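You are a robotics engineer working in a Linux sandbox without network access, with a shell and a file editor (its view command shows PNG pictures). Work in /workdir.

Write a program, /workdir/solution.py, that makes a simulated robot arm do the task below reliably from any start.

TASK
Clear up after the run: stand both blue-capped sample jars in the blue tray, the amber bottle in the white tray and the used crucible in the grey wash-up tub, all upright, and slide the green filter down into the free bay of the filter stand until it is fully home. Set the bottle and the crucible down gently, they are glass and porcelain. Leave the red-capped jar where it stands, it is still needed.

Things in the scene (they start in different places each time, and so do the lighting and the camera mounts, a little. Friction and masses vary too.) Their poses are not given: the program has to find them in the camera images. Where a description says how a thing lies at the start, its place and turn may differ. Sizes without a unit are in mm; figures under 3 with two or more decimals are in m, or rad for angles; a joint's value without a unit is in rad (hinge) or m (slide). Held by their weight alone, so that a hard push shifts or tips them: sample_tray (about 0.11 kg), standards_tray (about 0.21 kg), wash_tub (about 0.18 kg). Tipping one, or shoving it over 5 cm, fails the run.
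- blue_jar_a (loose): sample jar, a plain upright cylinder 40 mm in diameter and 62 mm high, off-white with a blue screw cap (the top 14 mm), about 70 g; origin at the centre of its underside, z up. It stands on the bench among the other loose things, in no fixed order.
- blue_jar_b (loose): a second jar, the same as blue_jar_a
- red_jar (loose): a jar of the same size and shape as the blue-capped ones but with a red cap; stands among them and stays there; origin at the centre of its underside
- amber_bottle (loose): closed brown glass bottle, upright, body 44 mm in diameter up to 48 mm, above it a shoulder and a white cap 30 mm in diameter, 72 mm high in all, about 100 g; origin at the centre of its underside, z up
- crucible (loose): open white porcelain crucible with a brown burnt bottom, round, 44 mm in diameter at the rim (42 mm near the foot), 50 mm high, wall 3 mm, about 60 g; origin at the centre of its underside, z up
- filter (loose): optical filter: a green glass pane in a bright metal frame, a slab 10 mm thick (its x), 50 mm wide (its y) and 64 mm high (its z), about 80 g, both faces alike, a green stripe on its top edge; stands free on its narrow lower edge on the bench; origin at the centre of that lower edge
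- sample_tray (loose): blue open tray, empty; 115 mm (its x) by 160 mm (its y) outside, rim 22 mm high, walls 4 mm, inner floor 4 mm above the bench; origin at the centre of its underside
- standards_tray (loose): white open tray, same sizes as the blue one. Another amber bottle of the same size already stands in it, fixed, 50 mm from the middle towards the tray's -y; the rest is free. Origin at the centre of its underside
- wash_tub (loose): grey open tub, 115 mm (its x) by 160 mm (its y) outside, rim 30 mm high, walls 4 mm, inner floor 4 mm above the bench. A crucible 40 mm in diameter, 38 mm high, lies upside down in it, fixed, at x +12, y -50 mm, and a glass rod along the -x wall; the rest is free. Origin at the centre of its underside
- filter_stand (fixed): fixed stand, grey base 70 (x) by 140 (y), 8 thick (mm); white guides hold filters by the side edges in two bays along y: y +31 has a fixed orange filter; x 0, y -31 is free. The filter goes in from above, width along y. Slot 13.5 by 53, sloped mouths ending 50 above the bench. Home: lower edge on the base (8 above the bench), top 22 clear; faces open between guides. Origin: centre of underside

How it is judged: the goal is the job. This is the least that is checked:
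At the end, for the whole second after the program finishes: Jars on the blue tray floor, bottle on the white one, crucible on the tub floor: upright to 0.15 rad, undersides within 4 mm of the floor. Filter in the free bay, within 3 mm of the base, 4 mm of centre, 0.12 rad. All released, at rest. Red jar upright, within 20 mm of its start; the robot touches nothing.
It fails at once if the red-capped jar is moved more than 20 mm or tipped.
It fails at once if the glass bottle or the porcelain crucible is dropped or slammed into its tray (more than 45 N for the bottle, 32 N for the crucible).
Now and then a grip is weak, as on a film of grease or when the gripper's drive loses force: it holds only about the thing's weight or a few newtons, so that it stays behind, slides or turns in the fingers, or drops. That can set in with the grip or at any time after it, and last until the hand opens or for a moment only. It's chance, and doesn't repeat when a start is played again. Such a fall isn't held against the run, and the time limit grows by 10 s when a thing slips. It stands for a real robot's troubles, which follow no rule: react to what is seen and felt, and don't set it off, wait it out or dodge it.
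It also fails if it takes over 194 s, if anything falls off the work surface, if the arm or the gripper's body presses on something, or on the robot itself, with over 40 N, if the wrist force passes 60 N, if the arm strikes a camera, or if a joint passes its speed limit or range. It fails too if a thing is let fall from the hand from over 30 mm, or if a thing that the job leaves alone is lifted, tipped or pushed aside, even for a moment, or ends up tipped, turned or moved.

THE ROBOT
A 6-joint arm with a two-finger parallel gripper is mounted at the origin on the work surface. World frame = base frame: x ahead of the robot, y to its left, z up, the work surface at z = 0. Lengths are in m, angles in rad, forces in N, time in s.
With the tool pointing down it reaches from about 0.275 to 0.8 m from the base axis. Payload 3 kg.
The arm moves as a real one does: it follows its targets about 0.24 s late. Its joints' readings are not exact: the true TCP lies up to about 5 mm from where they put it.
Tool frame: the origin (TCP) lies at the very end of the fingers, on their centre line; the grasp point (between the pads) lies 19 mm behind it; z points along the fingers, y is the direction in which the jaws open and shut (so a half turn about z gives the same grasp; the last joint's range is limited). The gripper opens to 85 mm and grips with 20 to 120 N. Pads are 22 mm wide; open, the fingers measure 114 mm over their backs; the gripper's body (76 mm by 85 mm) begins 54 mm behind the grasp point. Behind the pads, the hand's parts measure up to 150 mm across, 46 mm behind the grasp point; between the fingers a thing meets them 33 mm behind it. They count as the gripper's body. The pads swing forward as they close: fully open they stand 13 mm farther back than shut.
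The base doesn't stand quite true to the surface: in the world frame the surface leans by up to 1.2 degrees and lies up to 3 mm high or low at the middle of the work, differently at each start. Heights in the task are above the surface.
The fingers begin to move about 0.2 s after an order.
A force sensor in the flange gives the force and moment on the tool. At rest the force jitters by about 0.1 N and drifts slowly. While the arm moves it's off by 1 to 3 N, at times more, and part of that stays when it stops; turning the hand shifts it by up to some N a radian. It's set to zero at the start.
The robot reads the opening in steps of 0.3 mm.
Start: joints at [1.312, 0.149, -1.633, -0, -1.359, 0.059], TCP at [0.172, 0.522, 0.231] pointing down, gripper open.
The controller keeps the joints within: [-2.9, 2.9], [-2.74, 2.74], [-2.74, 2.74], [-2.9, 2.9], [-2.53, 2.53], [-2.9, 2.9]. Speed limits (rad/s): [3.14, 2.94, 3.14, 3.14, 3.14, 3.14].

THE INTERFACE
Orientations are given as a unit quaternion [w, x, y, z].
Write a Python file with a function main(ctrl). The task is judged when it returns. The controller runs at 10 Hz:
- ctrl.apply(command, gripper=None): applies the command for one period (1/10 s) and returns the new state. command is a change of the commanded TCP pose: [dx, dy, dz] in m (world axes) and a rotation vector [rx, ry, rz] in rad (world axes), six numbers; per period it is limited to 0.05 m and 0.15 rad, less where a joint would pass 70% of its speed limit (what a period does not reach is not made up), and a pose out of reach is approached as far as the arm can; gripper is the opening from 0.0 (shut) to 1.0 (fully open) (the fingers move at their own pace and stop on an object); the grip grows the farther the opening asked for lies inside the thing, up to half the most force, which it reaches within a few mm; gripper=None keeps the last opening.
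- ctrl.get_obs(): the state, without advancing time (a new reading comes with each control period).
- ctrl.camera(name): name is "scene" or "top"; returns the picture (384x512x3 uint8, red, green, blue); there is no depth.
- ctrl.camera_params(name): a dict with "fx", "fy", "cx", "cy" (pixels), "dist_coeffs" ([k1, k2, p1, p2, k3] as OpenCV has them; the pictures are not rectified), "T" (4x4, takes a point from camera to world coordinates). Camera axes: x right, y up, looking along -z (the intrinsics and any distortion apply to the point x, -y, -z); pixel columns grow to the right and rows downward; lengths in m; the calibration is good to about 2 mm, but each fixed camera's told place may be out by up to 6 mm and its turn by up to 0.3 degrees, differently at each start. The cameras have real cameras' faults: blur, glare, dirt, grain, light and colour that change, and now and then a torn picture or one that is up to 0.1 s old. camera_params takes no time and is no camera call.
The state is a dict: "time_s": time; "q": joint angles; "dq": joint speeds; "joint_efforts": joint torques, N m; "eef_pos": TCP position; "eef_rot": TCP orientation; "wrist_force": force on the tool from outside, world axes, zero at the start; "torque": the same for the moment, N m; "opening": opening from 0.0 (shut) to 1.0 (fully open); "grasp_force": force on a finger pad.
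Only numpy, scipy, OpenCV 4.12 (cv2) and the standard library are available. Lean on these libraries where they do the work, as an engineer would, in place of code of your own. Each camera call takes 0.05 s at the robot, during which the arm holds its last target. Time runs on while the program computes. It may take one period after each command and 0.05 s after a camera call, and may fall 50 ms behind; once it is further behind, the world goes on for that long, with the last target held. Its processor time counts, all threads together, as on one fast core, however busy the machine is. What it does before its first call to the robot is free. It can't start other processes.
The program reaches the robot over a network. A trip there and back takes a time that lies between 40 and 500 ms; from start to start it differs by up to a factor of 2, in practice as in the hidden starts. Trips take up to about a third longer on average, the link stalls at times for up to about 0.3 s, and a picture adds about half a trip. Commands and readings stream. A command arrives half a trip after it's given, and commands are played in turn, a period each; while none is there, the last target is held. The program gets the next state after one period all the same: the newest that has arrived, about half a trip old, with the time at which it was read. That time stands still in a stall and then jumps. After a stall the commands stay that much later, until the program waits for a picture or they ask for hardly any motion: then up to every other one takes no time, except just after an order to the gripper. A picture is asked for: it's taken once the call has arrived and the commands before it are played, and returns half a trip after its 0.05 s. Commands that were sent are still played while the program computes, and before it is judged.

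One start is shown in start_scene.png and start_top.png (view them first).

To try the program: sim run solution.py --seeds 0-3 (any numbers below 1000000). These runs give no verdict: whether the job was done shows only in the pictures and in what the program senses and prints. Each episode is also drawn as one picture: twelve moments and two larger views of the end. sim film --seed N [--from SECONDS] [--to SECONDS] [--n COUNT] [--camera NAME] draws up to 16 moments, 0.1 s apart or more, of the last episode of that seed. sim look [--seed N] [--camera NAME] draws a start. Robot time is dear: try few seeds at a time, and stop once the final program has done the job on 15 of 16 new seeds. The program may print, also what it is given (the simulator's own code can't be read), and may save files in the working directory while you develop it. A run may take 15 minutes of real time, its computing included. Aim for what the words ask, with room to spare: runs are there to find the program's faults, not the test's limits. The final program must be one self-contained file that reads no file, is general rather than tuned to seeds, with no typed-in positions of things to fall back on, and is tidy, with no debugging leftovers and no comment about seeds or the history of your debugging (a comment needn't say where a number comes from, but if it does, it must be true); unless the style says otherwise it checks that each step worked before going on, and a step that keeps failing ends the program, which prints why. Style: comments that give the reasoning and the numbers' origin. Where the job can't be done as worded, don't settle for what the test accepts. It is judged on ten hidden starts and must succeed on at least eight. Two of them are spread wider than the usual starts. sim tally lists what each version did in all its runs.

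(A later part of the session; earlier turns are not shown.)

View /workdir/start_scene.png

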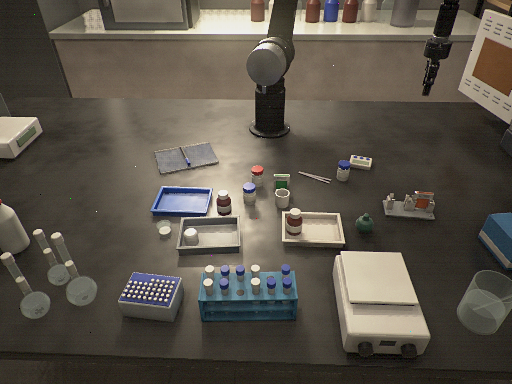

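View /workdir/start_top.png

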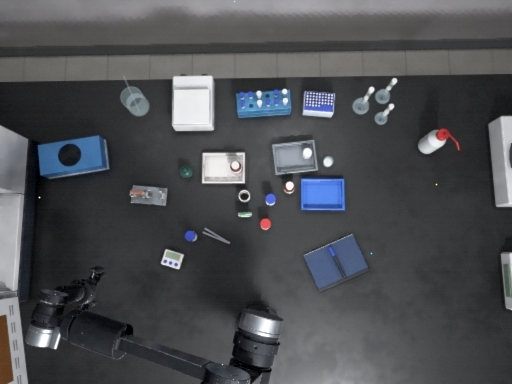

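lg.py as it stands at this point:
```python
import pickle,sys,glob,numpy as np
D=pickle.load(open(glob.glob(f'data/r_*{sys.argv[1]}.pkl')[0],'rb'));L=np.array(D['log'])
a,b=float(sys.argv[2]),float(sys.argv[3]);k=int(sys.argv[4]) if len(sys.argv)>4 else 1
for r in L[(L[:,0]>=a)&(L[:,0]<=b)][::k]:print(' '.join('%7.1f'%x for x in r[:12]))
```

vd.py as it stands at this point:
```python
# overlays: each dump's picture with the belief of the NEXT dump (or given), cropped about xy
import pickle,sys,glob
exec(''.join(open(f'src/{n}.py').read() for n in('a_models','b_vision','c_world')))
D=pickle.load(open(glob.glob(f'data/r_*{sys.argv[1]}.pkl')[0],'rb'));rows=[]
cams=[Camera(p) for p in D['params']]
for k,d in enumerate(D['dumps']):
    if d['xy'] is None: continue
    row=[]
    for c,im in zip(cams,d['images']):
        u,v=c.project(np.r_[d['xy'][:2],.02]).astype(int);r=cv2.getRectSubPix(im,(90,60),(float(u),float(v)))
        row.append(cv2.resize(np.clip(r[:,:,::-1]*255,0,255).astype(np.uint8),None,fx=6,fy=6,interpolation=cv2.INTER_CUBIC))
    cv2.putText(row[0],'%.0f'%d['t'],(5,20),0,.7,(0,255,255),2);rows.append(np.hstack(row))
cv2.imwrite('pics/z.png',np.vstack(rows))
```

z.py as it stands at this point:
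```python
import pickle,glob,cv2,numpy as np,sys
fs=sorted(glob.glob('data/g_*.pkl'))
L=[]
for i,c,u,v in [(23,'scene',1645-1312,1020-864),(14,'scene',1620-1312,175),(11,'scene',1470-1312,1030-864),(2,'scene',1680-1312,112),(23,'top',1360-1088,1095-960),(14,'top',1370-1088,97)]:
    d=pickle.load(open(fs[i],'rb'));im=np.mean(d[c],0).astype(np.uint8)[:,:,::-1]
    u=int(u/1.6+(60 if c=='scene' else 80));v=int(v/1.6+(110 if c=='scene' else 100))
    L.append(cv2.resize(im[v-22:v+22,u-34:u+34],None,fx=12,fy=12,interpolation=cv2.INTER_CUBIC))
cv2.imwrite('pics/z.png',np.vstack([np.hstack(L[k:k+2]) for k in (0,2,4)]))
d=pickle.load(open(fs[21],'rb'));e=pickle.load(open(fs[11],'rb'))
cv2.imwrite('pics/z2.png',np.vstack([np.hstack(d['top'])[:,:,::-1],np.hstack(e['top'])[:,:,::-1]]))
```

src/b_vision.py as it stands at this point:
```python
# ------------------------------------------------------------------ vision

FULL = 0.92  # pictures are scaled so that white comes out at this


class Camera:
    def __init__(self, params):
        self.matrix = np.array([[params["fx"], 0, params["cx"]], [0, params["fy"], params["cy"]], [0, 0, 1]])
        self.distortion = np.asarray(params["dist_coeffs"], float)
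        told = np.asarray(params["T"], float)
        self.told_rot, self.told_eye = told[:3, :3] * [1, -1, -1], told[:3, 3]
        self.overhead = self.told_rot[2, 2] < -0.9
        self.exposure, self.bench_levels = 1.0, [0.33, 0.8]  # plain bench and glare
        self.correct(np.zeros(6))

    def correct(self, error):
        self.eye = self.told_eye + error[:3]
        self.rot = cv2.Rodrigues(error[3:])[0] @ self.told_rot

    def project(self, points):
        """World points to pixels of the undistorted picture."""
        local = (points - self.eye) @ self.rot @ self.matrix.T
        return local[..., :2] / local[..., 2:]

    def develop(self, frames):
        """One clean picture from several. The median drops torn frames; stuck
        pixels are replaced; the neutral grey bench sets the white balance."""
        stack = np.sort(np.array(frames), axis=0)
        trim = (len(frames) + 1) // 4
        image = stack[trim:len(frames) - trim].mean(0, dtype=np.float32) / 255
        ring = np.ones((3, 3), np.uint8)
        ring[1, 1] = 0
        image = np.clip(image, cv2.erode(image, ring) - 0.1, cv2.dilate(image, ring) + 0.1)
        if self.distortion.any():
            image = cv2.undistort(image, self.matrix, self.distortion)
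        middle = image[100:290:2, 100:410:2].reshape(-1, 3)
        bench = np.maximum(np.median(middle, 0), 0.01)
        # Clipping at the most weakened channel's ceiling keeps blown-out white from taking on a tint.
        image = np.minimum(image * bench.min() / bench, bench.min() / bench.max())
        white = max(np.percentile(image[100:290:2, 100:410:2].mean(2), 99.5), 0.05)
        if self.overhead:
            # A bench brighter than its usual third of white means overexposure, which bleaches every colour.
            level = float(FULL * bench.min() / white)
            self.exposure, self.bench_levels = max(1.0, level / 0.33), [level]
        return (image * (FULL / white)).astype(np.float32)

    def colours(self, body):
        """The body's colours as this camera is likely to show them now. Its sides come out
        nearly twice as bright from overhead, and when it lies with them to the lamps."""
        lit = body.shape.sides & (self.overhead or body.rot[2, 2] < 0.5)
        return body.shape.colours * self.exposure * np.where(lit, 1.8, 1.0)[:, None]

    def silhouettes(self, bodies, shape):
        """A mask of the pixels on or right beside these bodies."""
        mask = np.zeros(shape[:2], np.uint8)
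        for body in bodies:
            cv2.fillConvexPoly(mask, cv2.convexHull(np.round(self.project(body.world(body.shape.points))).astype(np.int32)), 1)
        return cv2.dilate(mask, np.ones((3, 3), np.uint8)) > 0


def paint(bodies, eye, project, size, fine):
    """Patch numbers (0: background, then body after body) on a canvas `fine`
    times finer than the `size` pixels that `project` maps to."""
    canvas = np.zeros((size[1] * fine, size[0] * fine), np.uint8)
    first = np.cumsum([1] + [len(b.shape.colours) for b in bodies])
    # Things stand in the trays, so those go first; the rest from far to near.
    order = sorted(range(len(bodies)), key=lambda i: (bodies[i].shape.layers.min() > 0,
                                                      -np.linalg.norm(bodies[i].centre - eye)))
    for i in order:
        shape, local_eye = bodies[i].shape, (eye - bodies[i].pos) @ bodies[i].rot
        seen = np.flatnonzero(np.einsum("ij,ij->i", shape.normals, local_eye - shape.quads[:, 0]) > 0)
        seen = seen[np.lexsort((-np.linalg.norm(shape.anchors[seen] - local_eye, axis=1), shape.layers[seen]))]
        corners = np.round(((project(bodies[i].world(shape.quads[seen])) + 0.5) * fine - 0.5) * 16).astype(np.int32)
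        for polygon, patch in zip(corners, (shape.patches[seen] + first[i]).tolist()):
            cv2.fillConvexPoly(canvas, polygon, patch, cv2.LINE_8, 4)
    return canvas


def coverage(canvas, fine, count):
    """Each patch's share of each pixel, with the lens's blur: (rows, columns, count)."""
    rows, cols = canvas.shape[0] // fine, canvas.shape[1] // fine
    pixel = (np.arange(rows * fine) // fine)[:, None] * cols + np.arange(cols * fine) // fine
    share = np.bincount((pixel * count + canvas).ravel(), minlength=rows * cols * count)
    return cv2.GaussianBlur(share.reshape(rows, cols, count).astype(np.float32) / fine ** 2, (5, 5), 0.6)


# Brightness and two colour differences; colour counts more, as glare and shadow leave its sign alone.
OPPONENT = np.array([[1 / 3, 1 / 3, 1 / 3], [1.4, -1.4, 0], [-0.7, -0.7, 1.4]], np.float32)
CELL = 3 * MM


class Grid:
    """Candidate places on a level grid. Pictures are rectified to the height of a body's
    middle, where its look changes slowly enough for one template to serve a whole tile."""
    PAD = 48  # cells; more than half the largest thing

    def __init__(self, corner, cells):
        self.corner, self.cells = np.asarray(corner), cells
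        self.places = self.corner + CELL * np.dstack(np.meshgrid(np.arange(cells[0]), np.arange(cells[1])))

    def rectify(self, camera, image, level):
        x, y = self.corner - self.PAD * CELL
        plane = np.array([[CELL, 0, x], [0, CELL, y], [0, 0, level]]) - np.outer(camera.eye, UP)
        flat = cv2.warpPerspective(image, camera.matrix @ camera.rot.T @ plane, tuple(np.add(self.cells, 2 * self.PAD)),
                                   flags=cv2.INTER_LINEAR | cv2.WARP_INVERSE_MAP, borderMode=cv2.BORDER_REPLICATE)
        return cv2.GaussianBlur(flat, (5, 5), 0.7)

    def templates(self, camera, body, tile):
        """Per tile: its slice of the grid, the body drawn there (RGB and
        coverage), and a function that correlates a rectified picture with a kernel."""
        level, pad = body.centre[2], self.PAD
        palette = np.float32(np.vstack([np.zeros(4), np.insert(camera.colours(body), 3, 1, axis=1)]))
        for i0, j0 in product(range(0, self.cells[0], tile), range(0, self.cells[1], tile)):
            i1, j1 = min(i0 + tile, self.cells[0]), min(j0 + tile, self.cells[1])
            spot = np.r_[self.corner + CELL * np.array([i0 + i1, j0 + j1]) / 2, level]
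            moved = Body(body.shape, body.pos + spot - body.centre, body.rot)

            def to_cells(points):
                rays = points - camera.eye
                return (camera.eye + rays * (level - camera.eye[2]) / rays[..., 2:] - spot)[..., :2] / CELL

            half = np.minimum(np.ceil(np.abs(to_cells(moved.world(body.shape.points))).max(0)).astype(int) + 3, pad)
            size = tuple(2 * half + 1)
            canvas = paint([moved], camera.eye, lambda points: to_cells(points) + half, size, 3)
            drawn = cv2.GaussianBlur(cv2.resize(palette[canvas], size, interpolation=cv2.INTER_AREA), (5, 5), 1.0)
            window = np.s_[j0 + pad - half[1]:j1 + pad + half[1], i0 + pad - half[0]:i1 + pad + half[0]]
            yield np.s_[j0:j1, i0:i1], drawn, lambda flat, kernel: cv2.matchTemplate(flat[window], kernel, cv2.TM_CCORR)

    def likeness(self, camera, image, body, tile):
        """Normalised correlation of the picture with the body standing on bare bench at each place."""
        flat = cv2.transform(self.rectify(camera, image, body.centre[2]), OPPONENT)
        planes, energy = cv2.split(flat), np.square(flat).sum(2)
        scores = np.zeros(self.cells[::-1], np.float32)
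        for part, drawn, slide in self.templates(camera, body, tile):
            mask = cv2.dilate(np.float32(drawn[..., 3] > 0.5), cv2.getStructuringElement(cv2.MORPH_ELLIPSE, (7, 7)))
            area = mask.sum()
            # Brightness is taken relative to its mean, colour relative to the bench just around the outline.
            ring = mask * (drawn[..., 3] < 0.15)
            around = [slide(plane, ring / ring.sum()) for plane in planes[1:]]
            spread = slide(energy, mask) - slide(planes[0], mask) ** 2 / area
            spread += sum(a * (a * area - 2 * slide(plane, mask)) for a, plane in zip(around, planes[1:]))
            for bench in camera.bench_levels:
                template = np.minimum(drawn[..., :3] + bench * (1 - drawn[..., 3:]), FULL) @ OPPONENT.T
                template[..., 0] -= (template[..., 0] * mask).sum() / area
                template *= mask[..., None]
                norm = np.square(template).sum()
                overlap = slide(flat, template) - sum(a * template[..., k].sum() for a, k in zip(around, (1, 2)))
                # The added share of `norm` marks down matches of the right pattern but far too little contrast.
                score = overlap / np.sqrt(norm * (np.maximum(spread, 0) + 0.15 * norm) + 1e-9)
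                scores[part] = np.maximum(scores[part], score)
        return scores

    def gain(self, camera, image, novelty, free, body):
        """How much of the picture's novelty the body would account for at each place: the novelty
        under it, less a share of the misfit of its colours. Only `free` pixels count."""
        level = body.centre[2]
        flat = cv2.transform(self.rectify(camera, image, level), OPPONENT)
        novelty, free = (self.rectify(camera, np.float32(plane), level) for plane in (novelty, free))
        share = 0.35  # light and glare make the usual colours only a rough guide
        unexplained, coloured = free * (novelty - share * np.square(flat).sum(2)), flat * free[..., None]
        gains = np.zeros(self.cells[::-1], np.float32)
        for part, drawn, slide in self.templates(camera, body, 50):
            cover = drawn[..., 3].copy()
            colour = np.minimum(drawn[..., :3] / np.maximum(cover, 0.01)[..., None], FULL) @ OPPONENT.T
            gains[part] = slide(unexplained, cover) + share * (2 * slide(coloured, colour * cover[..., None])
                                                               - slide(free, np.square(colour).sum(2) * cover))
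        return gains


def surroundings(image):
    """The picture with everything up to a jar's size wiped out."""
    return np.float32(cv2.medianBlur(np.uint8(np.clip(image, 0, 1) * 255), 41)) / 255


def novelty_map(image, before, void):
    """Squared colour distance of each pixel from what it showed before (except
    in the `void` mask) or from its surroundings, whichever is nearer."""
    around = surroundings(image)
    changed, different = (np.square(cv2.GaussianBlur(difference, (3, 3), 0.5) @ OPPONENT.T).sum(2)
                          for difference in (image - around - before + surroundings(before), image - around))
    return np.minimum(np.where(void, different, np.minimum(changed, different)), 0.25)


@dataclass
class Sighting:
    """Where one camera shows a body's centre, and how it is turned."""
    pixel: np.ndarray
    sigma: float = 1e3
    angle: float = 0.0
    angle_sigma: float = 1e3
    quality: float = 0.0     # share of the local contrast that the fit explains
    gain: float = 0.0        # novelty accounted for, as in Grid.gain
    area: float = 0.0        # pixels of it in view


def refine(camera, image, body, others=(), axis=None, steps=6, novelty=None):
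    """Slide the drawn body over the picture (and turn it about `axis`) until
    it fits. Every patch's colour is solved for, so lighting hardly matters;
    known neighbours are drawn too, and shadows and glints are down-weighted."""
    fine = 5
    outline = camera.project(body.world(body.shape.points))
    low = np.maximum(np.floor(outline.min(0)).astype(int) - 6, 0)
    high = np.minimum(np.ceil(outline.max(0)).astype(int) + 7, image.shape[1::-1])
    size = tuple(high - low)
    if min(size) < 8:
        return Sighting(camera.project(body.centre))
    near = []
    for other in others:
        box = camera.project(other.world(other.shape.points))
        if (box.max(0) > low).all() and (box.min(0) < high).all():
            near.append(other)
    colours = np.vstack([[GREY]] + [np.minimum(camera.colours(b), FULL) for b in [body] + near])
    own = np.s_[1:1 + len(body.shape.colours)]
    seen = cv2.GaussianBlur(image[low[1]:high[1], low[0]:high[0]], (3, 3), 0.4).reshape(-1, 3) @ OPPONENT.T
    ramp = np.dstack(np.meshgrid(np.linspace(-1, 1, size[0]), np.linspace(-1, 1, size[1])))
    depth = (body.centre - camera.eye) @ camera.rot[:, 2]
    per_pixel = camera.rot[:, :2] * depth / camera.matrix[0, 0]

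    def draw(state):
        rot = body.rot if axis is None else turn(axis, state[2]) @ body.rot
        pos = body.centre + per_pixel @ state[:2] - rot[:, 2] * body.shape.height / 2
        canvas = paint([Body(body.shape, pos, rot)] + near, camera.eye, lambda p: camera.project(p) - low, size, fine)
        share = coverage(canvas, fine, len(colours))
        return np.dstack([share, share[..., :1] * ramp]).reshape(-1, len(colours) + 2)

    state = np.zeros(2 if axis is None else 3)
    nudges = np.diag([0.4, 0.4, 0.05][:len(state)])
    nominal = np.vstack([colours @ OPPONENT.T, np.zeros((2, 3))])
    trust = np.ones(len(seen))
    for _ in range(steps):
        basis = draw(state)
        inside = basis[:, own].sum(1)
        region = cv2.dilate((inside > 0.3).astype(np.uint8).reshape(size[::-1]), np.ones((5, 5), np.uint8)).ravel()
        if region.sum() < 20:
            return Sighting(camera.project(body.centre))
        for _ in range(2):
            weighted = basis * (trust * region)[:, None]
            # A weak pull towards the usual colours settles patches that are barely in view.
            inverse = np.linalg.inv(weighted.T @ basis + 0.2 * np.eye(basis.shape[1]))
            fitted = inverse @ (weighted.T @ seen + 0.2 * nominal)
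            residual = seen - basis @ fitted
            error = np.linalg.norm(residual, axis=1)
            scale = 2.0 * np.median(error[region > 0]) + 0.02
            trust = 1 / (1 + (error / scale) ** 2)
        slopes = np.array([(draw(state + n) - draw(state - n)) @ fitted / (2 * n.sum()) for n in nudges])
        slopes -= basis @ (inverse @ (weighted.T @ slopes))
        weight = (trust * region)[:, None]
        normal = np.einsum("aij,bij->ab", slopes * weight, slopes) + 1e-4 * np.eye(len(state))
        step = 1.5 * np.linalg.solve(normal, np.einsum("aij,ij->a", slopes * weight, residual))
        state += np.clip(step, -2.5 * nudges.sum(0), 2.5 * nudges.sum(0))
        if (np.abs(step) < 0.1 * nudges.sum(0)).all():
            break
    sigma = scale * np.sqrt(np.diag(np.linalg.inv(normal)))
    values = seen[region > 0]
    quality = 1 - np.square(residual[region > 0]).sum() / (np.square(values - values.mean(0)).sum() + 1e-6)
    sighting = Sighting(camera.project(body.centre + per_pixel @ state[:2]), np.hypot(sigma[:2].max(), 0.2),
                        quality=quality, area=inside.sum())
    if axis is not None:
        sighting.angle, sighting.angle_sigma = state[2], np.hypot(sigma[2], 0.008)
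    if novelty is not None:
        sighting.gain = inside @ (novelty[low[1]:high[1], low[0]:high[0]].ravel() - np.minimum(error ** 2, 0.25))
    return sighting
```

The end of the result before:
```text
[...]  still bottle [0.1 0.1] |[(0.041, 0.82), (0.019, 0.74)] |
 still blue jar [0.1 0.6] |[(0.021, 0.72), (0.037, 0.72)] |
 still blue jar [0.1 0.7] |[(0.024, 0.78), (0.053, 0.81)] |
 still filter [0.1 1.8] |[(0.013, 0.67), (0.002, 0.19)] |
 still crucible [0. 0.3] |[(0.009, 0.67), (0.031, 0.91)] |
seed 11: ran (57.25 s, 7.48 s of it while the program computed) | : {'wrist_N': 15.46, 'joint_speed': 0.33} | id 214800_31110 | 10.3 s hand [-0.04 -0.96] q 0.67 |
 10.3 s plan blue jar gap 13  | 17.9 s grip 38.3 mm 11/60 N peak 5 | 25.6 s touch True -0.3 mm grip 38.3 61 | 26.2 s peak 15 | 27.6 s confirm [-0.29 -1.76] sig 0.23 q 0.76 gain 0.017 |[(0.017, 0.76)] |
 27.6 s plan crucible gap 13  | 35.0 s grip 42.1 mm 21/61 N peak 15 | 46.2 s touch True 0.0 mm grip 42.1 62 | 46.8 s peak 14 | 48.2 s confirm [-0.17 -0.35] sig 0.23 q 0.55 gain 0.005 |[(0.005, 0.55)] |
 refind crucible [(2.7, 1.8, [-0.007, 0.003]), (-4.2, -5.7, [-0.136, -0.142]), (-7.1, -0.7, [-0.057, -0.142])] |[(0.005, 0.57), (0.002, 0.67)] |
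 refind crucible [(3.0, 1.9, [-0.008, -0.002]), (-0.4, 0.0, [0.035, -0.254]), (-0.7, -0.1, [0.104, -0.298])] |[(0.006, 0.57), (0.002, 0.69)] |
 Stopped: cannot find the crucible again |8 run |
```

```bash
cd /workdir; cat > vf.py <<'E'
import pickle,sys,glob,cv2,numpy as np
exec(''.join(open(f'src/{n}.py').read() for n in('a_models','b_vision','c_world')))
rows=[]
for a in sys.argv[1:]:
    i,*ts=a.split(',');D=pickle.load(open(glob.glob(f'data/r_*_{i}.pkl')[0],'rb'));L=np.array(D['log']);c=Camera(D['params'][0]);row=[]
    for t in map(float,ts):
        fr=[p[2] for p in D['pics'] if p[1]=='scene' and abs(p[0]-t)<.5];im=c.develop(fr)
        if not row: u,v=c.project(L[np.argmin(abs(L[:,0]-t)),1:4]/1000-[0,0,.05])
        row.append(cv2.resize(np.clip(cv2.getRectSubPix(im,(64,64),(int(u)+.5,int(v)+.5))[:,:,::-1],0,1)**.7*255,None,fx=8,fy=8,interpolation=cv2.INTER_CUBIC).astype(np.uint8))
    rows.append(np.vstack(row))
cv2.imwrite('pics/z.png',np.hstack(rows))
E
python3 vf.py 10625,109,124.1 53450,107.9,120.5 2681,108.1,123.5 4350,100.6,113.2; python3 lg.py 10625 101 124 3;  for i in "53450 100 108" "2681 101 108"; do python3 lg.py $i | awk '{print $8,$9}' | uniq -c | tr '\n' ';'; echo; done
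```

View /workdir/pics/z.png

```text
  101.0   532.5    61.9    44.2     3.2     4.5     0.7    36.0     0.0     0.0     0.0     0.0
  101.3   532.4    62.3    44.1     3.3     4.4     0.7    22.6     0.0     0.0     0.0     0.0
  101.6   532.4    62.2    44.1     3.0     4.7     1.9     9.6    18.4     0.0     0.0     0.0
  101.9   532.4    62.3    44.1     3.2     4.7     1.5     9.6    18.5     0.0     0.0     1.2
  102.2   532.4    62.2    44.1     3.3     4.7     1.7     9.6    18.5     0.0     0.0     1.2
  102.5   530.4    61.9    45.7     3.1     4.5    -0.6     9.6    18.4     0.0     0.0     0.0
  102.8   530.6    61.9    49.3     2.8     4.2    -1.9     8.6    60.7     0.0     0.0     0.0
  103.1   531.7    62.1    50.4     3.1     4.5    -0.5     8.6    60.7     0.0     0.0     3.3
  103.4   531.9    62.1    53.6     3.3     4.2    -2.2     8.6    60.7     0.0     0.0     9.8
  103.7   532.5    62.2    75.4     2.6     4.8    -0.6     8.6    60.7     0.0     0.0     9.8
  104.0   532.6    62.2   104.7     2.7     4.3    -1.8     8.6    60.7     0.0     0.0     6.5
  104.3   532.7    62.2   130.8     2.9     4.2    -0.4     8.6    60.7    -1.3     6.2    -0.0
  104.6   531.3    66.6   138.1     2.6     4.0    -0.5     8.6    60.7    -2.0     9.4    -0.0
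  104.9   528.0    91.2   140.3     2.7     3.7    -1.1     8.6    60.9    -2.0     9.4    -0.0
  105.2   522.7   118.2   140.8     2.0     3.9    -0.7     8.6    60.9    -2.0     9.4    -0.0
  105.5   515.7   145.8   140.8     0.8     3.9    -1.1     8.6    60.9    -2.0     9.4    -0.0
  105.8   510.4   173.9   144.0     0.4     1.9    -1.0     8.6    60.9    -2.0     9.4    -0.0
  106.1   504.6   202.6   144.1     0.4     1.0    -0.7     8.6    60.9    -2.0     9.4    -0.0
  106.4   498.9   230.6   144.1    -1.1     0.8    -0.6     8.6    60.9    -2.0     9.4    -0.0
  106.7   493.5   257.9   144.2     0.7     0.7    -0.6     8.6    60.9    -2.0     9.4    -0.0
  107.0   487.9   285.5   144.3     1.7    -0.7    -1.3     8.6    60.9     0.0     0.0     0.0
  107.3   483.7   301.0   143.2     0.7    -0.1    -0.5     8.6    60.9     0.0     0.0     0.0
  107.6   480.8   304.6   139.2     1.3    -0.1    -0.9     8.6    60.9     0.0     0.0     0.0
  107.9   480.3   305.3   138.6     1.1    -0.4    -0.9     8.6    60.9     0.0     0.0     0.0
  108.2   480.2   305.4   138.3     1.7    -0.5    -0.6     8.6    60.9     0.0     0.0    -5.2
  108.5   482.4   307.0   131.3     1.5     0.2    -0.5     8.6    60.9     0.0     0.0     0.0
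  108.8   480.5   305.6   123.9     0.6    -0.1    -0.1     8.6    60.9     0.0     0.0     0.0
  110.4   480.2   305.4   123.0     0.4    -0.4     0.1     8.6    60.9    -0.0     0.2     0.0
  110.7   477.7   306.5   119.7     1.6    -0.1    -1.1     8.6    60.9    -0.0     0.4    -1.7
  111.0   479.5   307.3   120.1     1.4     0.2    -1.0     8.6    60.9     0.0     0.0    -5.0
  111.3   479.1   306.8   110.4     1.1     0.5    -0.1     8.6    60.9     0.0     0.0    -3.4
  111.6   482.1   308.8    99.5     0.9     0.1    -0.4     8.6    60.9     0.0     0.0     0.0
  111.9   480.5   307.5    93.6     0.8     0.1    -0.1     8.6    60.9     0.0     0.0     0.0
  112.2   480.3   307.4    92.9     0.7     0.0    -0.4     8.6    60.9     0.0     0.0    -0.7
  112.5   480.3   307.4    92.3     0.9     0.4    -0.4     8.6    60.9     0.0     0.0    -0.4
  112.8   480.2   307.4    90.6     1.3     0.3    -0.5     8.6    60.9     0.0     0.0    -0.6
  113.1   480.3   307.4    89.1     1.3    -0.1     0.4     8.6    61.0     0.0     0.0    -0.4
  113.4   480.6   307.5    87.9     3.3     0.3     0.5     8.6    60.9     0.1     0.0    -0.4
  113.7   480.7   307.6    86.4     5.1    -0.2     1.4     8.6    61.0     0.3    -0.0    -0.5
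  114.0   480.8   307.6    84.8     6.1     0.1     1.0     8.6    61.1     0.3     0.0    -0.5
  114.3   480.9   307.7    82.9     6.0    -0.2     1.5     8.6    61.1     0.4    -0.0    -0.6
  114.6   480.9   307.9    80.6     6.1     2.5     6.5     8.6    61.9     0.4    -0.0    -0.7
  114.9   481.2   308.4    79.4     2.9     9.6    23.6     8.6    64.7     0.1     0.4     0.2
  115.2   481.4   308.6    77.4     1.5     9.6     2.0     8.6    61.5     0.0     0.4     0.2
  115.5   481.4   308.6    76.4     1.2     9.4     2.2     8.6    61.5     0.1     0.4    -0.7
  115.8   481.5   308.8    75.0     1.6     8.7     2.5     8.6    61.4     0.0     0.4    -0.7
  116.1   481.6   308.9    72.9     1.7     5.8     0.9     8.6    61.3     0.0     0.4    -1.1
  116.4   482.5   310.2    71.2     1.0     0.1    -0.6     8.6    60.9     0.0     0.0    -1.1
  116.7   483.9   310.6    69.5     0.6    -8.9     3.6     8.6    61.1    -0.0    -0.4    -0.6
  117.0   484.5   310.5    67.9    -1.2   -13.2     6.1     8.6    61.4    -0.0    -0.4     0.0
  117.3   484.6   310.6    67.5    -3.8   -15.3     8.6     8.6    61.7    -0.1    -0.4     0.0
  117.6   484.6   310.5    67.3    -3.0   -15.7     8.4     8.6    61.7    -0.1    -0.4     0.0
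  117.9   484.4   310.2    66.1     0.3   -14.0     6.5     8.6    61.6    -0.1    -0.4     0.0
  118.2   484.0   310.0    64.9     2.4   -13.3     5.7     8.6    61.4     0.0    -0.4     0.0
  118.5   483.6   309.7    64.0     1.7   -10.5     4.8     8.6    61.3     0.0    -0.4     0.0
  118.8   483.2   309.6    63.2     1.7    -8.6     4.6     8.6    61.4     0.0    -0.4    -1.1
  119.1   483.2   309.2    62.0    -0.4    -5.7     5.3     8.6    61.6     0.0    -0.4     0.0
  119.4   483.7   308.9    60.9     0.2    -2.1     5.7     8.6    61.8    -0.1    -0.2     0.0
  119.7   483.8   308.7    60.3     1.2     0.5     6.8     8.6    61.9     0.0     0.0     0.0
  120.0   483.8   308.6    60.0     1.9     1.7     7.5     8.6    62.1     0.0     0.1     0.0
  120.3   483.8   308.7    60.0     1.7     1.5     7.7     8.6    62.1     0.0     0.1     0.0
  120.6   483.8   308.7    60.0     1.4     1.6     7.4     8.6    62.1     0.1     0.1     0.0
  120.9   483.8   308.7    60.0     1.7     1.6     7.8     8.6    62.1     0.0     0.1     0.0
  121.2   483.8   308.7    60.0     1.6     1.6     7.3     8.6    62.1     0.0     0.1     0.0
  121.5   483.8   308.7    60.0     1.8     1.9     7.4     8.6    62.1     0.0     0.1     0.0
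  121.8   483.8   308.7    60.0     1.7     1.9     7.3     8.6    62.1     0.0     0.1     0.0
  122.1   483.8   308.6    60.0     1.6     1.7     7.7     8.6    62.1     0.0     0.1     0.0
  122.4   483.8   308.7    60.0     1.6     1.8     7.7     8.6    62.1     0.0     0.0     0.0
  122.7   484.8   308.2    59.9     1.3    -0.3     0.1    24.1     0.0     0.0     0.0     0.0
  123.0   485.2   304.0    58.4     0.9    -0.6     0.8    24.1     0.0     0.0     0.0     2.7
  123.3   486.4   304.2    61.5     1.0     0.1     0.3    24.1     0.0     0.0     0.0     5.2
  123.6   483.7   301.6    69.3     1.3    -0.0    -0.6    24.1     0.0     0.0     0.0    15.7
  123.9   485.7   303.3   106.6     0.9    -0.5     0.8    24.1     0.0     0.0     0.0     0.0
      1 13.7 0.0;      7 9.6 17.9;      1 9.6 17.8;      3 9.6 17.6;     20 8.6 60.4;      2 8.6 60.5;     46 8.6 60.6;
      1 31.5 0.0;      1 27.2 0.0;      1 22.6 0.0;      1 18.3 0.0;      1 13.7 0.0;      1 9.6 18.0;      7 9.6 18.1;      1 9.6 17.7;      2 9.6 17.8;     22 8.6 60.5;     32 8.6 60.6;
```

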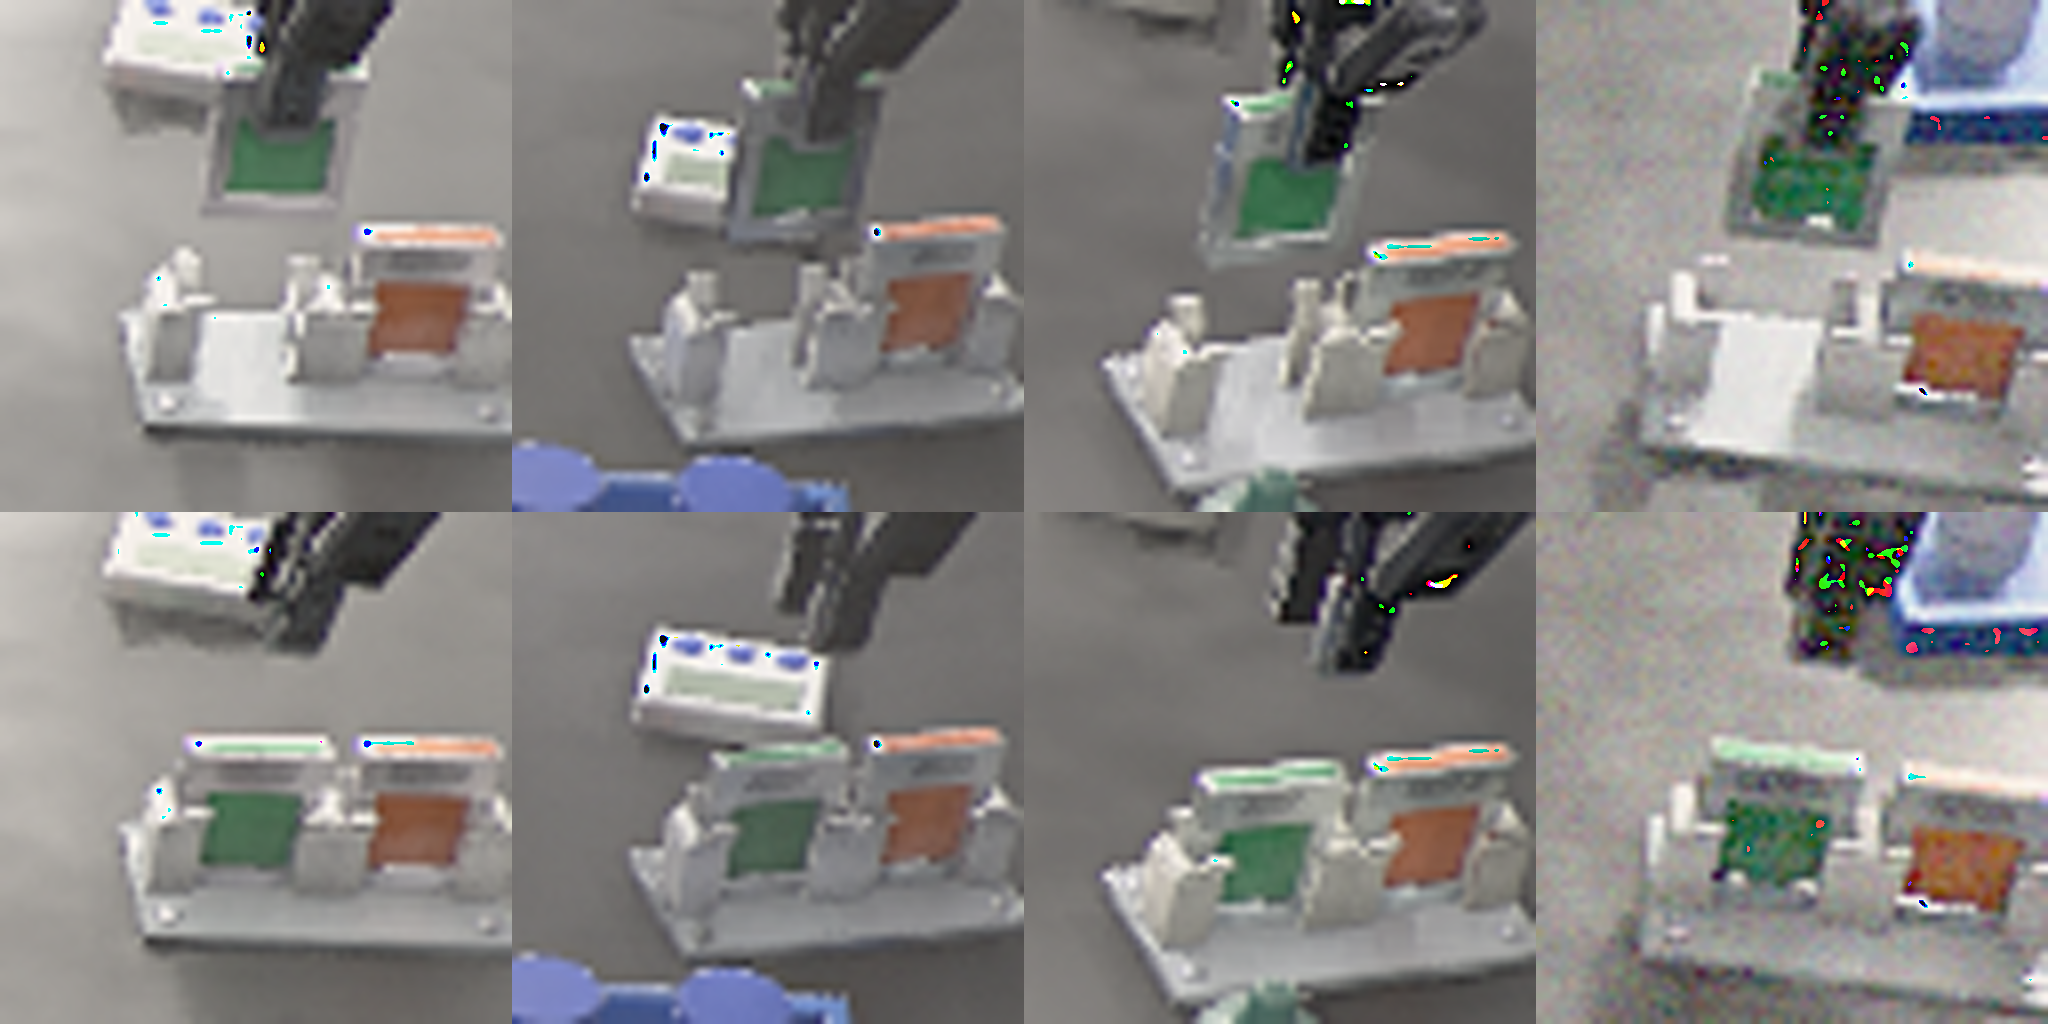

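```bash
cd /workdir; python3 - <<'E'
s=open('src/b_vision.py').read()
s=s.replace("steps=6, novelty=None)","steps=6, novelty=None, channels=OPPONENT)")
a=s.index("def refine(");s=s[:a]+s[a:].replace("@ OPPONENT.T","@ channels.T")
s=s.replace("        sighting.gain = inside @ (novelty[low[1]:high[1], low[0]:high[0]].ravel() - np.minimum(error ** 2, 0.25))","        novelty = novelty[low[1]:high[1], low[0]:high[0]].ravel()\n        sighting.novelty, sighting.gain = inside @ novelty, inside @ (novelty - np.minimum(error ** 2, 0.25))")
s=s.replace("    gain: float = 0.0        # novelty accounted for, as in Grid.gain","    novelty: float = 0.0     # summed over its pixels\n    gain: float = 0.0        # the part of that which the fit accounts for")
open('src/b_vision.py','w').write(s)
E
cat > t_held.py <<'E'
import pickle,sys,glob
exec(''.join(open(f'src/{n}.py').read() for n in('a_models','b_vision','c_world','d_arm')))
cv2.setNumThreads(1);np.set_printoptions(precision=2,suppress=True,linewidth=200)
def load(f):
    D=pickle.load(open(f,'rb'));cams=[Camera(p) for p in D['params']];w=World(cams)
    if not D['dumps']: return D,None
    w.survey([c.develop([p[2] for p in D['pics'][5*i:5*i+5]]) for i,c in enumerate(cams)])
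    return D,w
def setw(w,d):
    w.errors=d['errors'].copy();w.spots=d['spots'].copy();w.spot_priors=np.zeros((len(w.spots),2,3));w.things=[Thing(*t) for t in d['things']]
    for i,c in enumerate(w.cameras):c.correct(w.errors[6*i:6*i+6]);c.exposure,c.bench_levels=d['exp'][i]
def run(f):
    D,w=load(f);L=np.array(D['log']);out=f[-10:-4]
    if w is None:return ''
    setw(w,D['dumps'][-1]);c=w.cameras[0]
    ts=[p[0] for p in D['pics'] if p[1]=='scene'];ts=[t for t in set(ts) if ts.count(t)==4]
    for t in ts:
        r=L[np.argmin(abs(L[:,0]-t))];im=c.develop([p[2] for p in D['pics'] if p[0]==t]);tcp=r[1:4]/1000
        R=w.lean@turn(UP,w.find('stand').yaw+np.pi/2);hand=Body(hand_shape(9),tcp+w.arm_error(tcp),R);th=w.find('filter')
        b=Body.around(th.shape,hand.pos-R[:,2]*.0125,w.lean@turn(UP,w.find('stand').yaw))
        for lum,refl in((1,0),(1,1),(.4,1),(.15,1),(.15,0)):
            oth=w.bodies(but=th)+[Body(hand.shape,hand.pos-UP*.006*refl,R)]
            ch=OPPONENT*np.float32([[lum],[1.5 if lum<1 else 1],[1]])
            s=refine(c,im,b,oth,R[:,1],steps=8,channels=ch)
            s2=refine(c,im,Body.around(b.shape,b.centre-UP*.005+R[:,0]*.003,turn(R[:,1],.2)@b.rot),oth,R[:,1],steps=8,channels=ch)
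            out+=' | %5.2f %5.2f %5.2f (%5.2f)'%(*(s.pixel-c.project(b.centre)),s.angle,s2.angle+.2)
    return out
if __name__=='__main__':
    from multiprocessing import Pool
    print('\n'.join(Pool(4).map(run,sorted(glob.glob('data/r_*')))))
E
OMP_NUM_THREADS=1 python3 t_held.py
cat > t_pres.py <<'E'
from t_held import *
import io,contextlib
def run2(f):
    D,w=load(f);out=[]
    if w is None or D['dumps'][-1]['xy'] is not None:return ''
    d=D['dumps'][-1];setw(w,d);views=w.views(d['images']);o=f[-10:-4]
    # null: the same spots in the first confirm-free picture of the empty tray
    null=w.views([w.cameras[0].develop([p[2] for p in D['pics'][10:13]]),w.cameras[1].develop([p[2] for p in D['pics'][5:7]])])
    for t in w.things:
        if t.name in('blue jar','bottle','crucible','filter'):
            o+=' | '+t.name[:3]
            for V in(views,null):
                ss=[w.sight(t,w.body(t),*v) for v in V];o+=' %3.0f/%3.0f'%tuple(1000*s.novelty/max(s.area,1) for s in ss)
    return o
from multiprocessing import Pool
print('\n'.join(Pool(4).map(run2,sorted(glob.glob('data/r_*')))))
E
OMP_NUM_THREADS=1 python3 t_pres.py
```

```text
_52477 | -0.02 -0.33 -0.01 (-0.00) | -0.07 -0.36 -0.01 (-0.01) | -0.21 -0.67  0.02 ( 0.05) | -0.30 -0.90  0.06 ( 0.07) | -0.26 -0.62  0.01 ( 0.05)
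_56577 | -0.23 -1.26  0.00 ( 0.10) | -0.03 -0.09 -0.01 ( 0.11) | -0.02 -0.06  0.01 ( 0.00) |  0.15 -0.18  0.04 ( 0.04) |  0.10 -0.16  0.03 ( 0.04)
_44521
_62379 | -0.09 -0.59  0.01 ( 0.01) | -0.00 -0.58  0.01 ( 0.01) | -0.09 -0.71  0.01 ( 0.01) | -0.10 -1.16 -0.01 ( 0.01) | -0.14 -0.93 -0.01 (-0.01)
_10088 |  0.09 -0.57 -0.00 (-0.00) |  0.11 -0.72 -0.02 (-0.02) |  0.21 -1.31 -0.05 (-0.05) |  0.21 -1.51 -0.06 (-0.06) |  0.17 -0.56  0.00 (-0.00)
_29516 |  0.65 -0.27  0.00 ( 0.05) |  0.69 -0.30  0.01 ( 0.04) |  0.70 -0.46 -0.02 (-0.00) |  0.74 -0.54 -0.03 (-0.01) |  0.72 -0.52 -0.03 (-0.03)
_17857
_42893
_58237 |  0.13 -0.09 -0.02 (-0.01) |  0.05 -0.23 -0.02 (-0.02) | -0.09 -0.30 -0.02 (-0.01) | -0.18 -0.35 -0.01 ( 0.04) | -0.04 -0.44  0.01 ( 0.02)
_10625 |  0.20 -2.31 -0.18 (-0.15) |  0.17 -2.29 -0.18 (-0.17) |  0.57 -2.12 -0.05 (-0.03) |  0.61 -2.12 -0.01 ( 0.06) |  0.81 -1.67  0.07 ( 0.09)
8_4350 |  0.54  0.05 -0.01 (-0.00) |  0.55  0.08  0.00 ( 0.04) |  0.61 -0.20 -0.01 (-0.01) |  0.68 -0.34 -0.01 ( 0.01) |  0.67 -0.28 -0.02 (-0.02)
_53450 |  0.40 -0.90 -0.10 (-0.09) |  0.39 -0.88 -0.09 (-0.09) |  0.01 -0.95 -0.09 (-0.08) | -0.10 -0.96 -0.09 (-0.08) |  0.03 -0.44 -0.02 (-0.02)
_56612 | -0.11 -0.19 -0.00 (-0.00) | -0.14 -0.18 -0.01 (-0.01) | -0.26 -0.18 -0.01 (-0.01) | -0.42 -0.36 -0.01 (-0.02) | -0.42 -0.43 -0.00 (-0.01)
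1_2681 | -0.77 -0.50 -0.06 (-0.05) | -0.70 -0.57 -0.06 (-0.08) | -0.34 -1.45 -0.06 (-0.04) | -0.28 -1.56 -0.05 (-0.05) | -0.47 -0.81 -0.07 (-0.07)
_57779 |  0.34 -0.16  0.00 ( 0.08) |  0.32 -0.15 -0.00 (-0.00) |  0.01 -0.77  0.07 ( 0.08) | -0.05 -1.00  0.06 ( 0.06) |  0.01 -0.55  0.04 ( 0.09)
_43138 |  0.62 -0.28  0.01 ( 0.01) |  0.61 -0.37  0.01 ( 0.02) |  0.84 -0.59  0.05 ( 0.04) |  0.87 -0.68  0.05 ( 0.05) |  0.91 -0.42  0.01 ( 0.03)
_31110
_52477 | bot  51/ 33   0/  0 | blu  56/ 36   0/  0 | blu  57/ 36   0/  0 | fil  25/ 26   1/  0 | cru  39/ 27   0/  0
_56577 | bot  45/ 18   1/  0 | blu  47/ 49   4/  0 | blu  50/ 69   5/  0 | fil  34/  8   2/  0 | cru  18/ 34   3/  0

_62379 | bot  57/ 25   1/  0 | blu  40/ 48   1/  0 | blu  41/ 65   1/  0 | fil  47/ 20   2/  0 | cru  12/ 49   0/  0
_10088 | bot  89/ 25   0/  0 | blu  30/ 26   2/  0 | blu  22/ 46   2/  0 | fil  34/ 13   0/  0 | cru  24/ 37   0/  0
_29516 | bot  65/ 38   4/  0 | blu  36/ 35  12/  0 | blu  25/ 22  54/  0 | fil  40/ 13   8/  0 | cru  19/ 29   3/  0


_58237 | bot  92/124  62/125 | blu  92/ 35   0/  0 | blu 137/194 139/194 | fil  22/ 27   1/  0 | cru  76/ 65  67/ 67
_10625 | bot  58/ 19   2/  0 | blu  48/ 73   0/  1 | blu  47/ 60   3/  0 | fil  38/ 28   0/  0 | cru  10/ 37   1/  0
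8_4350 | bot  66/ 29   8/  0 | blu  36/ 33  21/  0 | blu  29/ 15  67/  0 | fil  43/  7   8/  0 | cru  22/ 27   4/  0
_53450 | bot  46/ 16   0/  0 | blu  31/ 51   2/  1 | blu  28/ 45   1/  0 | fil  15/ 27   0/  0 | cru  12/ 34   0/  0
_56612 | bot  63/ 23   0/  4 | blu  20/ 36   0/  3 | blu  31/ 29   1/  2 | fil  77/ 17   0/  0 | cru  31/ 37   1/  0
1_2681 | bot  78/ 21   0/  0 | blu  31/ 48   1/  0 | blu  44/ 50   1/  0 | fil  33/ 28   1/  0 | cru  10/ 35   0/  0
_57779 | bot  46/  6   3/  0 | blu  37/  3   1/  0 | blu  26/  4   1/  0 | fil  29/  6   3/  0 | cru  20/ 35   3/  0
_43138 | bot  44/ 24   0/  0 | blu  30/ 45   1/  0 | blu  32/ 59   1/  0 | fil  20/  3   0/  0 | cru  13/ 34   1/  0
```

```bash
cd /workdir; python3 - <<'E'
s=open('src/b_vision.py').read()
s=s.replace("steps=6, novelty=None, channels=OPPONENT)","steps=6, novelty=None, backdrop=None)").replace("@ channels.T","@ OPPONENT.T")
s=s.replace("known neighbours are drawn too, and shadows and glints are down-weighted.","known neighbours are drawn too, a `backdrop` picture accounts for unknown\n    ones, and shadows and glints are down-weighted.")
s=s.replace("    seen = cv2.GaussianBlur(image[low[1]:high[1], low[0]:high[0]], (3, 3), 0.4).reshape(-1, 3) @ OPPONENT.T\n    ramp = np.dstack(np.meshgrid(np.linspace(-1, 1, size[0]), np.linspace(-1, 1, size[1])))\n",
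"""    window = np.s_[low[1]:high[1], low[0]:high[0]]
    seen = cv2.GaussianBlur(image[window], (3, 3), 0.4).reshape(-1, 3) @ OPPONENT.T
    # The background is a plain colour plus some share of each of these layers.
    layers = np.dstack(np.meshgrid(np.linspace(-1, 1, size[0]), np.linspace(-1, 1, size[1])))
    if backdrop is not None:
        behind = cv2.GaussianBlur(backdrop[window], (3, 3), 0.4) @ OPPONENT.T
        layers = np.dstack([layers, 3 * (behind - behind.mean((0, 1)))])
""")
s=s.replace("share[..., :1] * ramp]).reshape(-1, len(colours) + 2)","share[..., :1] * layers]).reshape(len(seen), -1)").replace("np.zeros((2, 3))])","np.zeros((layers.shape[2], 3))])")
s=s.replace("novelty[low[1]:high[1], low[0]:high[0]]","novelty[window]")
open('src/b_vision.py','w').write(s)
s=open('t_held.py').read()
a=s.index("        for lum");b=s.index("    return out")
s=s[:a]+'''        bd=np.where(w.backdrops[0][1][...,None],surroundings(w.backdrops[0][0]),w.backdrops[0][0])
        h=refine(c,im,hand,w.bodies(but=th)+[b],steps=8,backdrop=bd);dh=h.pixel-c.project(hand.centre);out+=' hand %5.2f %5.2f'%tuple(dh)
        for B,z0,z1,hw in((None,7,46,19),(bd,7,46,19),(bd,7,44,18),(bd,6,44,19)):
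            sh=Shape();slab=lambda hx,hy,a,b,p:sh.box((-hx,hx),(-hy,hy),(a,b),p,anchor=np.array([0,0,32]))
            slab(5,25,0,64,sh.paints(WHITE,(.35,.35,.35)));slab(5,hw,z0,z1,[sh.patch((.17,.31,.21))]*2);slab(3.5,22,0,64,[None]*5+[sh.patch((.52,.78,.58))]);b.shape=sh.done()
            oth=w.bodies(but=th)+[Body(hand.shape,hand.pos+c.rot[:,:2]@dh*.0025,R)]
            s=refine(c,im,b,oth,R[:,1],steps=8,backdrop=B)
            out+=' | %5.2f %5.2f %5.2f q%.2f'%(*(s.pixel-c.project(b.centre)),s.angle,s.quality)
'''+s[b:]
open('t_held.py','w').write(s)
E
OMP_NUM_THREADS=1 python3 t_held.py
```

```text
_52477 hand -1.39 -0.79 | -0.02 -0.33 -0.00 q0.58 | -0.04 -0.33 -0.00 q0.69 | -0.03 -0.37 -0.00 q0.69 | -0.05 -0.37 -0.01 q0.68
_56577 hand -0.30  1.01 | -0.00 -0.04 -0.01 q0.69 | -0.02 -0.09 -0.00 q0.69 |  0.01 -0.09 -0.01 q0.69 | -0.01 -0.08 -0.01 q0.68
_44521
_62379 hand  0.95  0.47 |  0.03 -0.59  0.01 q0.78 | -0.03 -0.56  0.02 q0.78 | -0.02 -0.59  0.01 q0.78 | -0.03 -0.60  0.01 q0.78
_10088 hand  0.31 -0.09 |  0.11 -0.58 -0.01 q0.73 |  0.08 -0.59  0.00 q0.73 |  0.04 -0.66 -0.00 q0.74 |  0.10 -0.72 -0.01 q0.72
_29516 hand  0.24  0.00 |  0.64 -0.26 -0.00 q0.71 |  0.64 -0.28 -0.00 q0.71 |  0.66 -0.34 -0.00 q0.71 |  0.66 -0.35 -0.01 q0.71
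_17857
_42893
_58237 hand -2.47 -1.06 |  0.10 -0.17 -0.01 q0.52 |  0.06 -0.17 -0.01 q0.60 |  0.05 -0.19 -0.01 q0.61 |  0.03 -0.31 -0.00 q0.59
_10625 hand  0.26  0.25 |  0.20 -2.31 -0.18 q0.73 |  0.74 -1.54 -0.03 q0.78 |  0.84 -1.64 -0.03 q0.80 |  0.75 -1.79 -0.04 q0.78
8_4350 hand  0.58  0.12 |  0.50  0.08 -0.01 q0.72 |  0.49  0.06 -0.01 q0.72 |  0.55  0.01 -0.01 q0.72 |  0.52  0.02 -0.01 q0.71
_53450 hand  0.44  0.10 |  0.41 -0.85 -0.09 q0.43 |  0.21 -0.61 -0.06 q0.86 |  0.17 -0.65 -0.06 q0.86 |  0.20 -0.70 -0.07 q0.85
_56612 hand -0.18  0.69 | -0.14 -0.19 -0.01 q0.88 | -0.14 -0.19 -0.01 q0.88 | -0.14 -0.20 -0.01 q0.88 | -0.13 -0.21 -0.01 q0.87
1_2681 hand  0.44  0.45 | -0.75 -0.31 -0.05 q0.62 | -0.77 -0.27 -0.04 q0.62 | -0.94 -0.51 -0.05 q0.64 | -0.72 -0.70 -0.07 q0.61
_57779 hand -0.73  0.08 |  0.32 -0.18 -0.00 q0.60 |  0.23 -0.19  0.00 q0.68 |  0.19 -0.22  0.00 q0.69 |  0.23 -0.25  0.01 q0.67
_43138 hand -0.09  0.25 |  0.60 -0.26  0.01 q0.68 |  0.65 -0.30  0.01 q0.74 |  0.70 -0.33  0.01 q0.75 |  0.66 -0.36  0.01 q0.73
_31110
```

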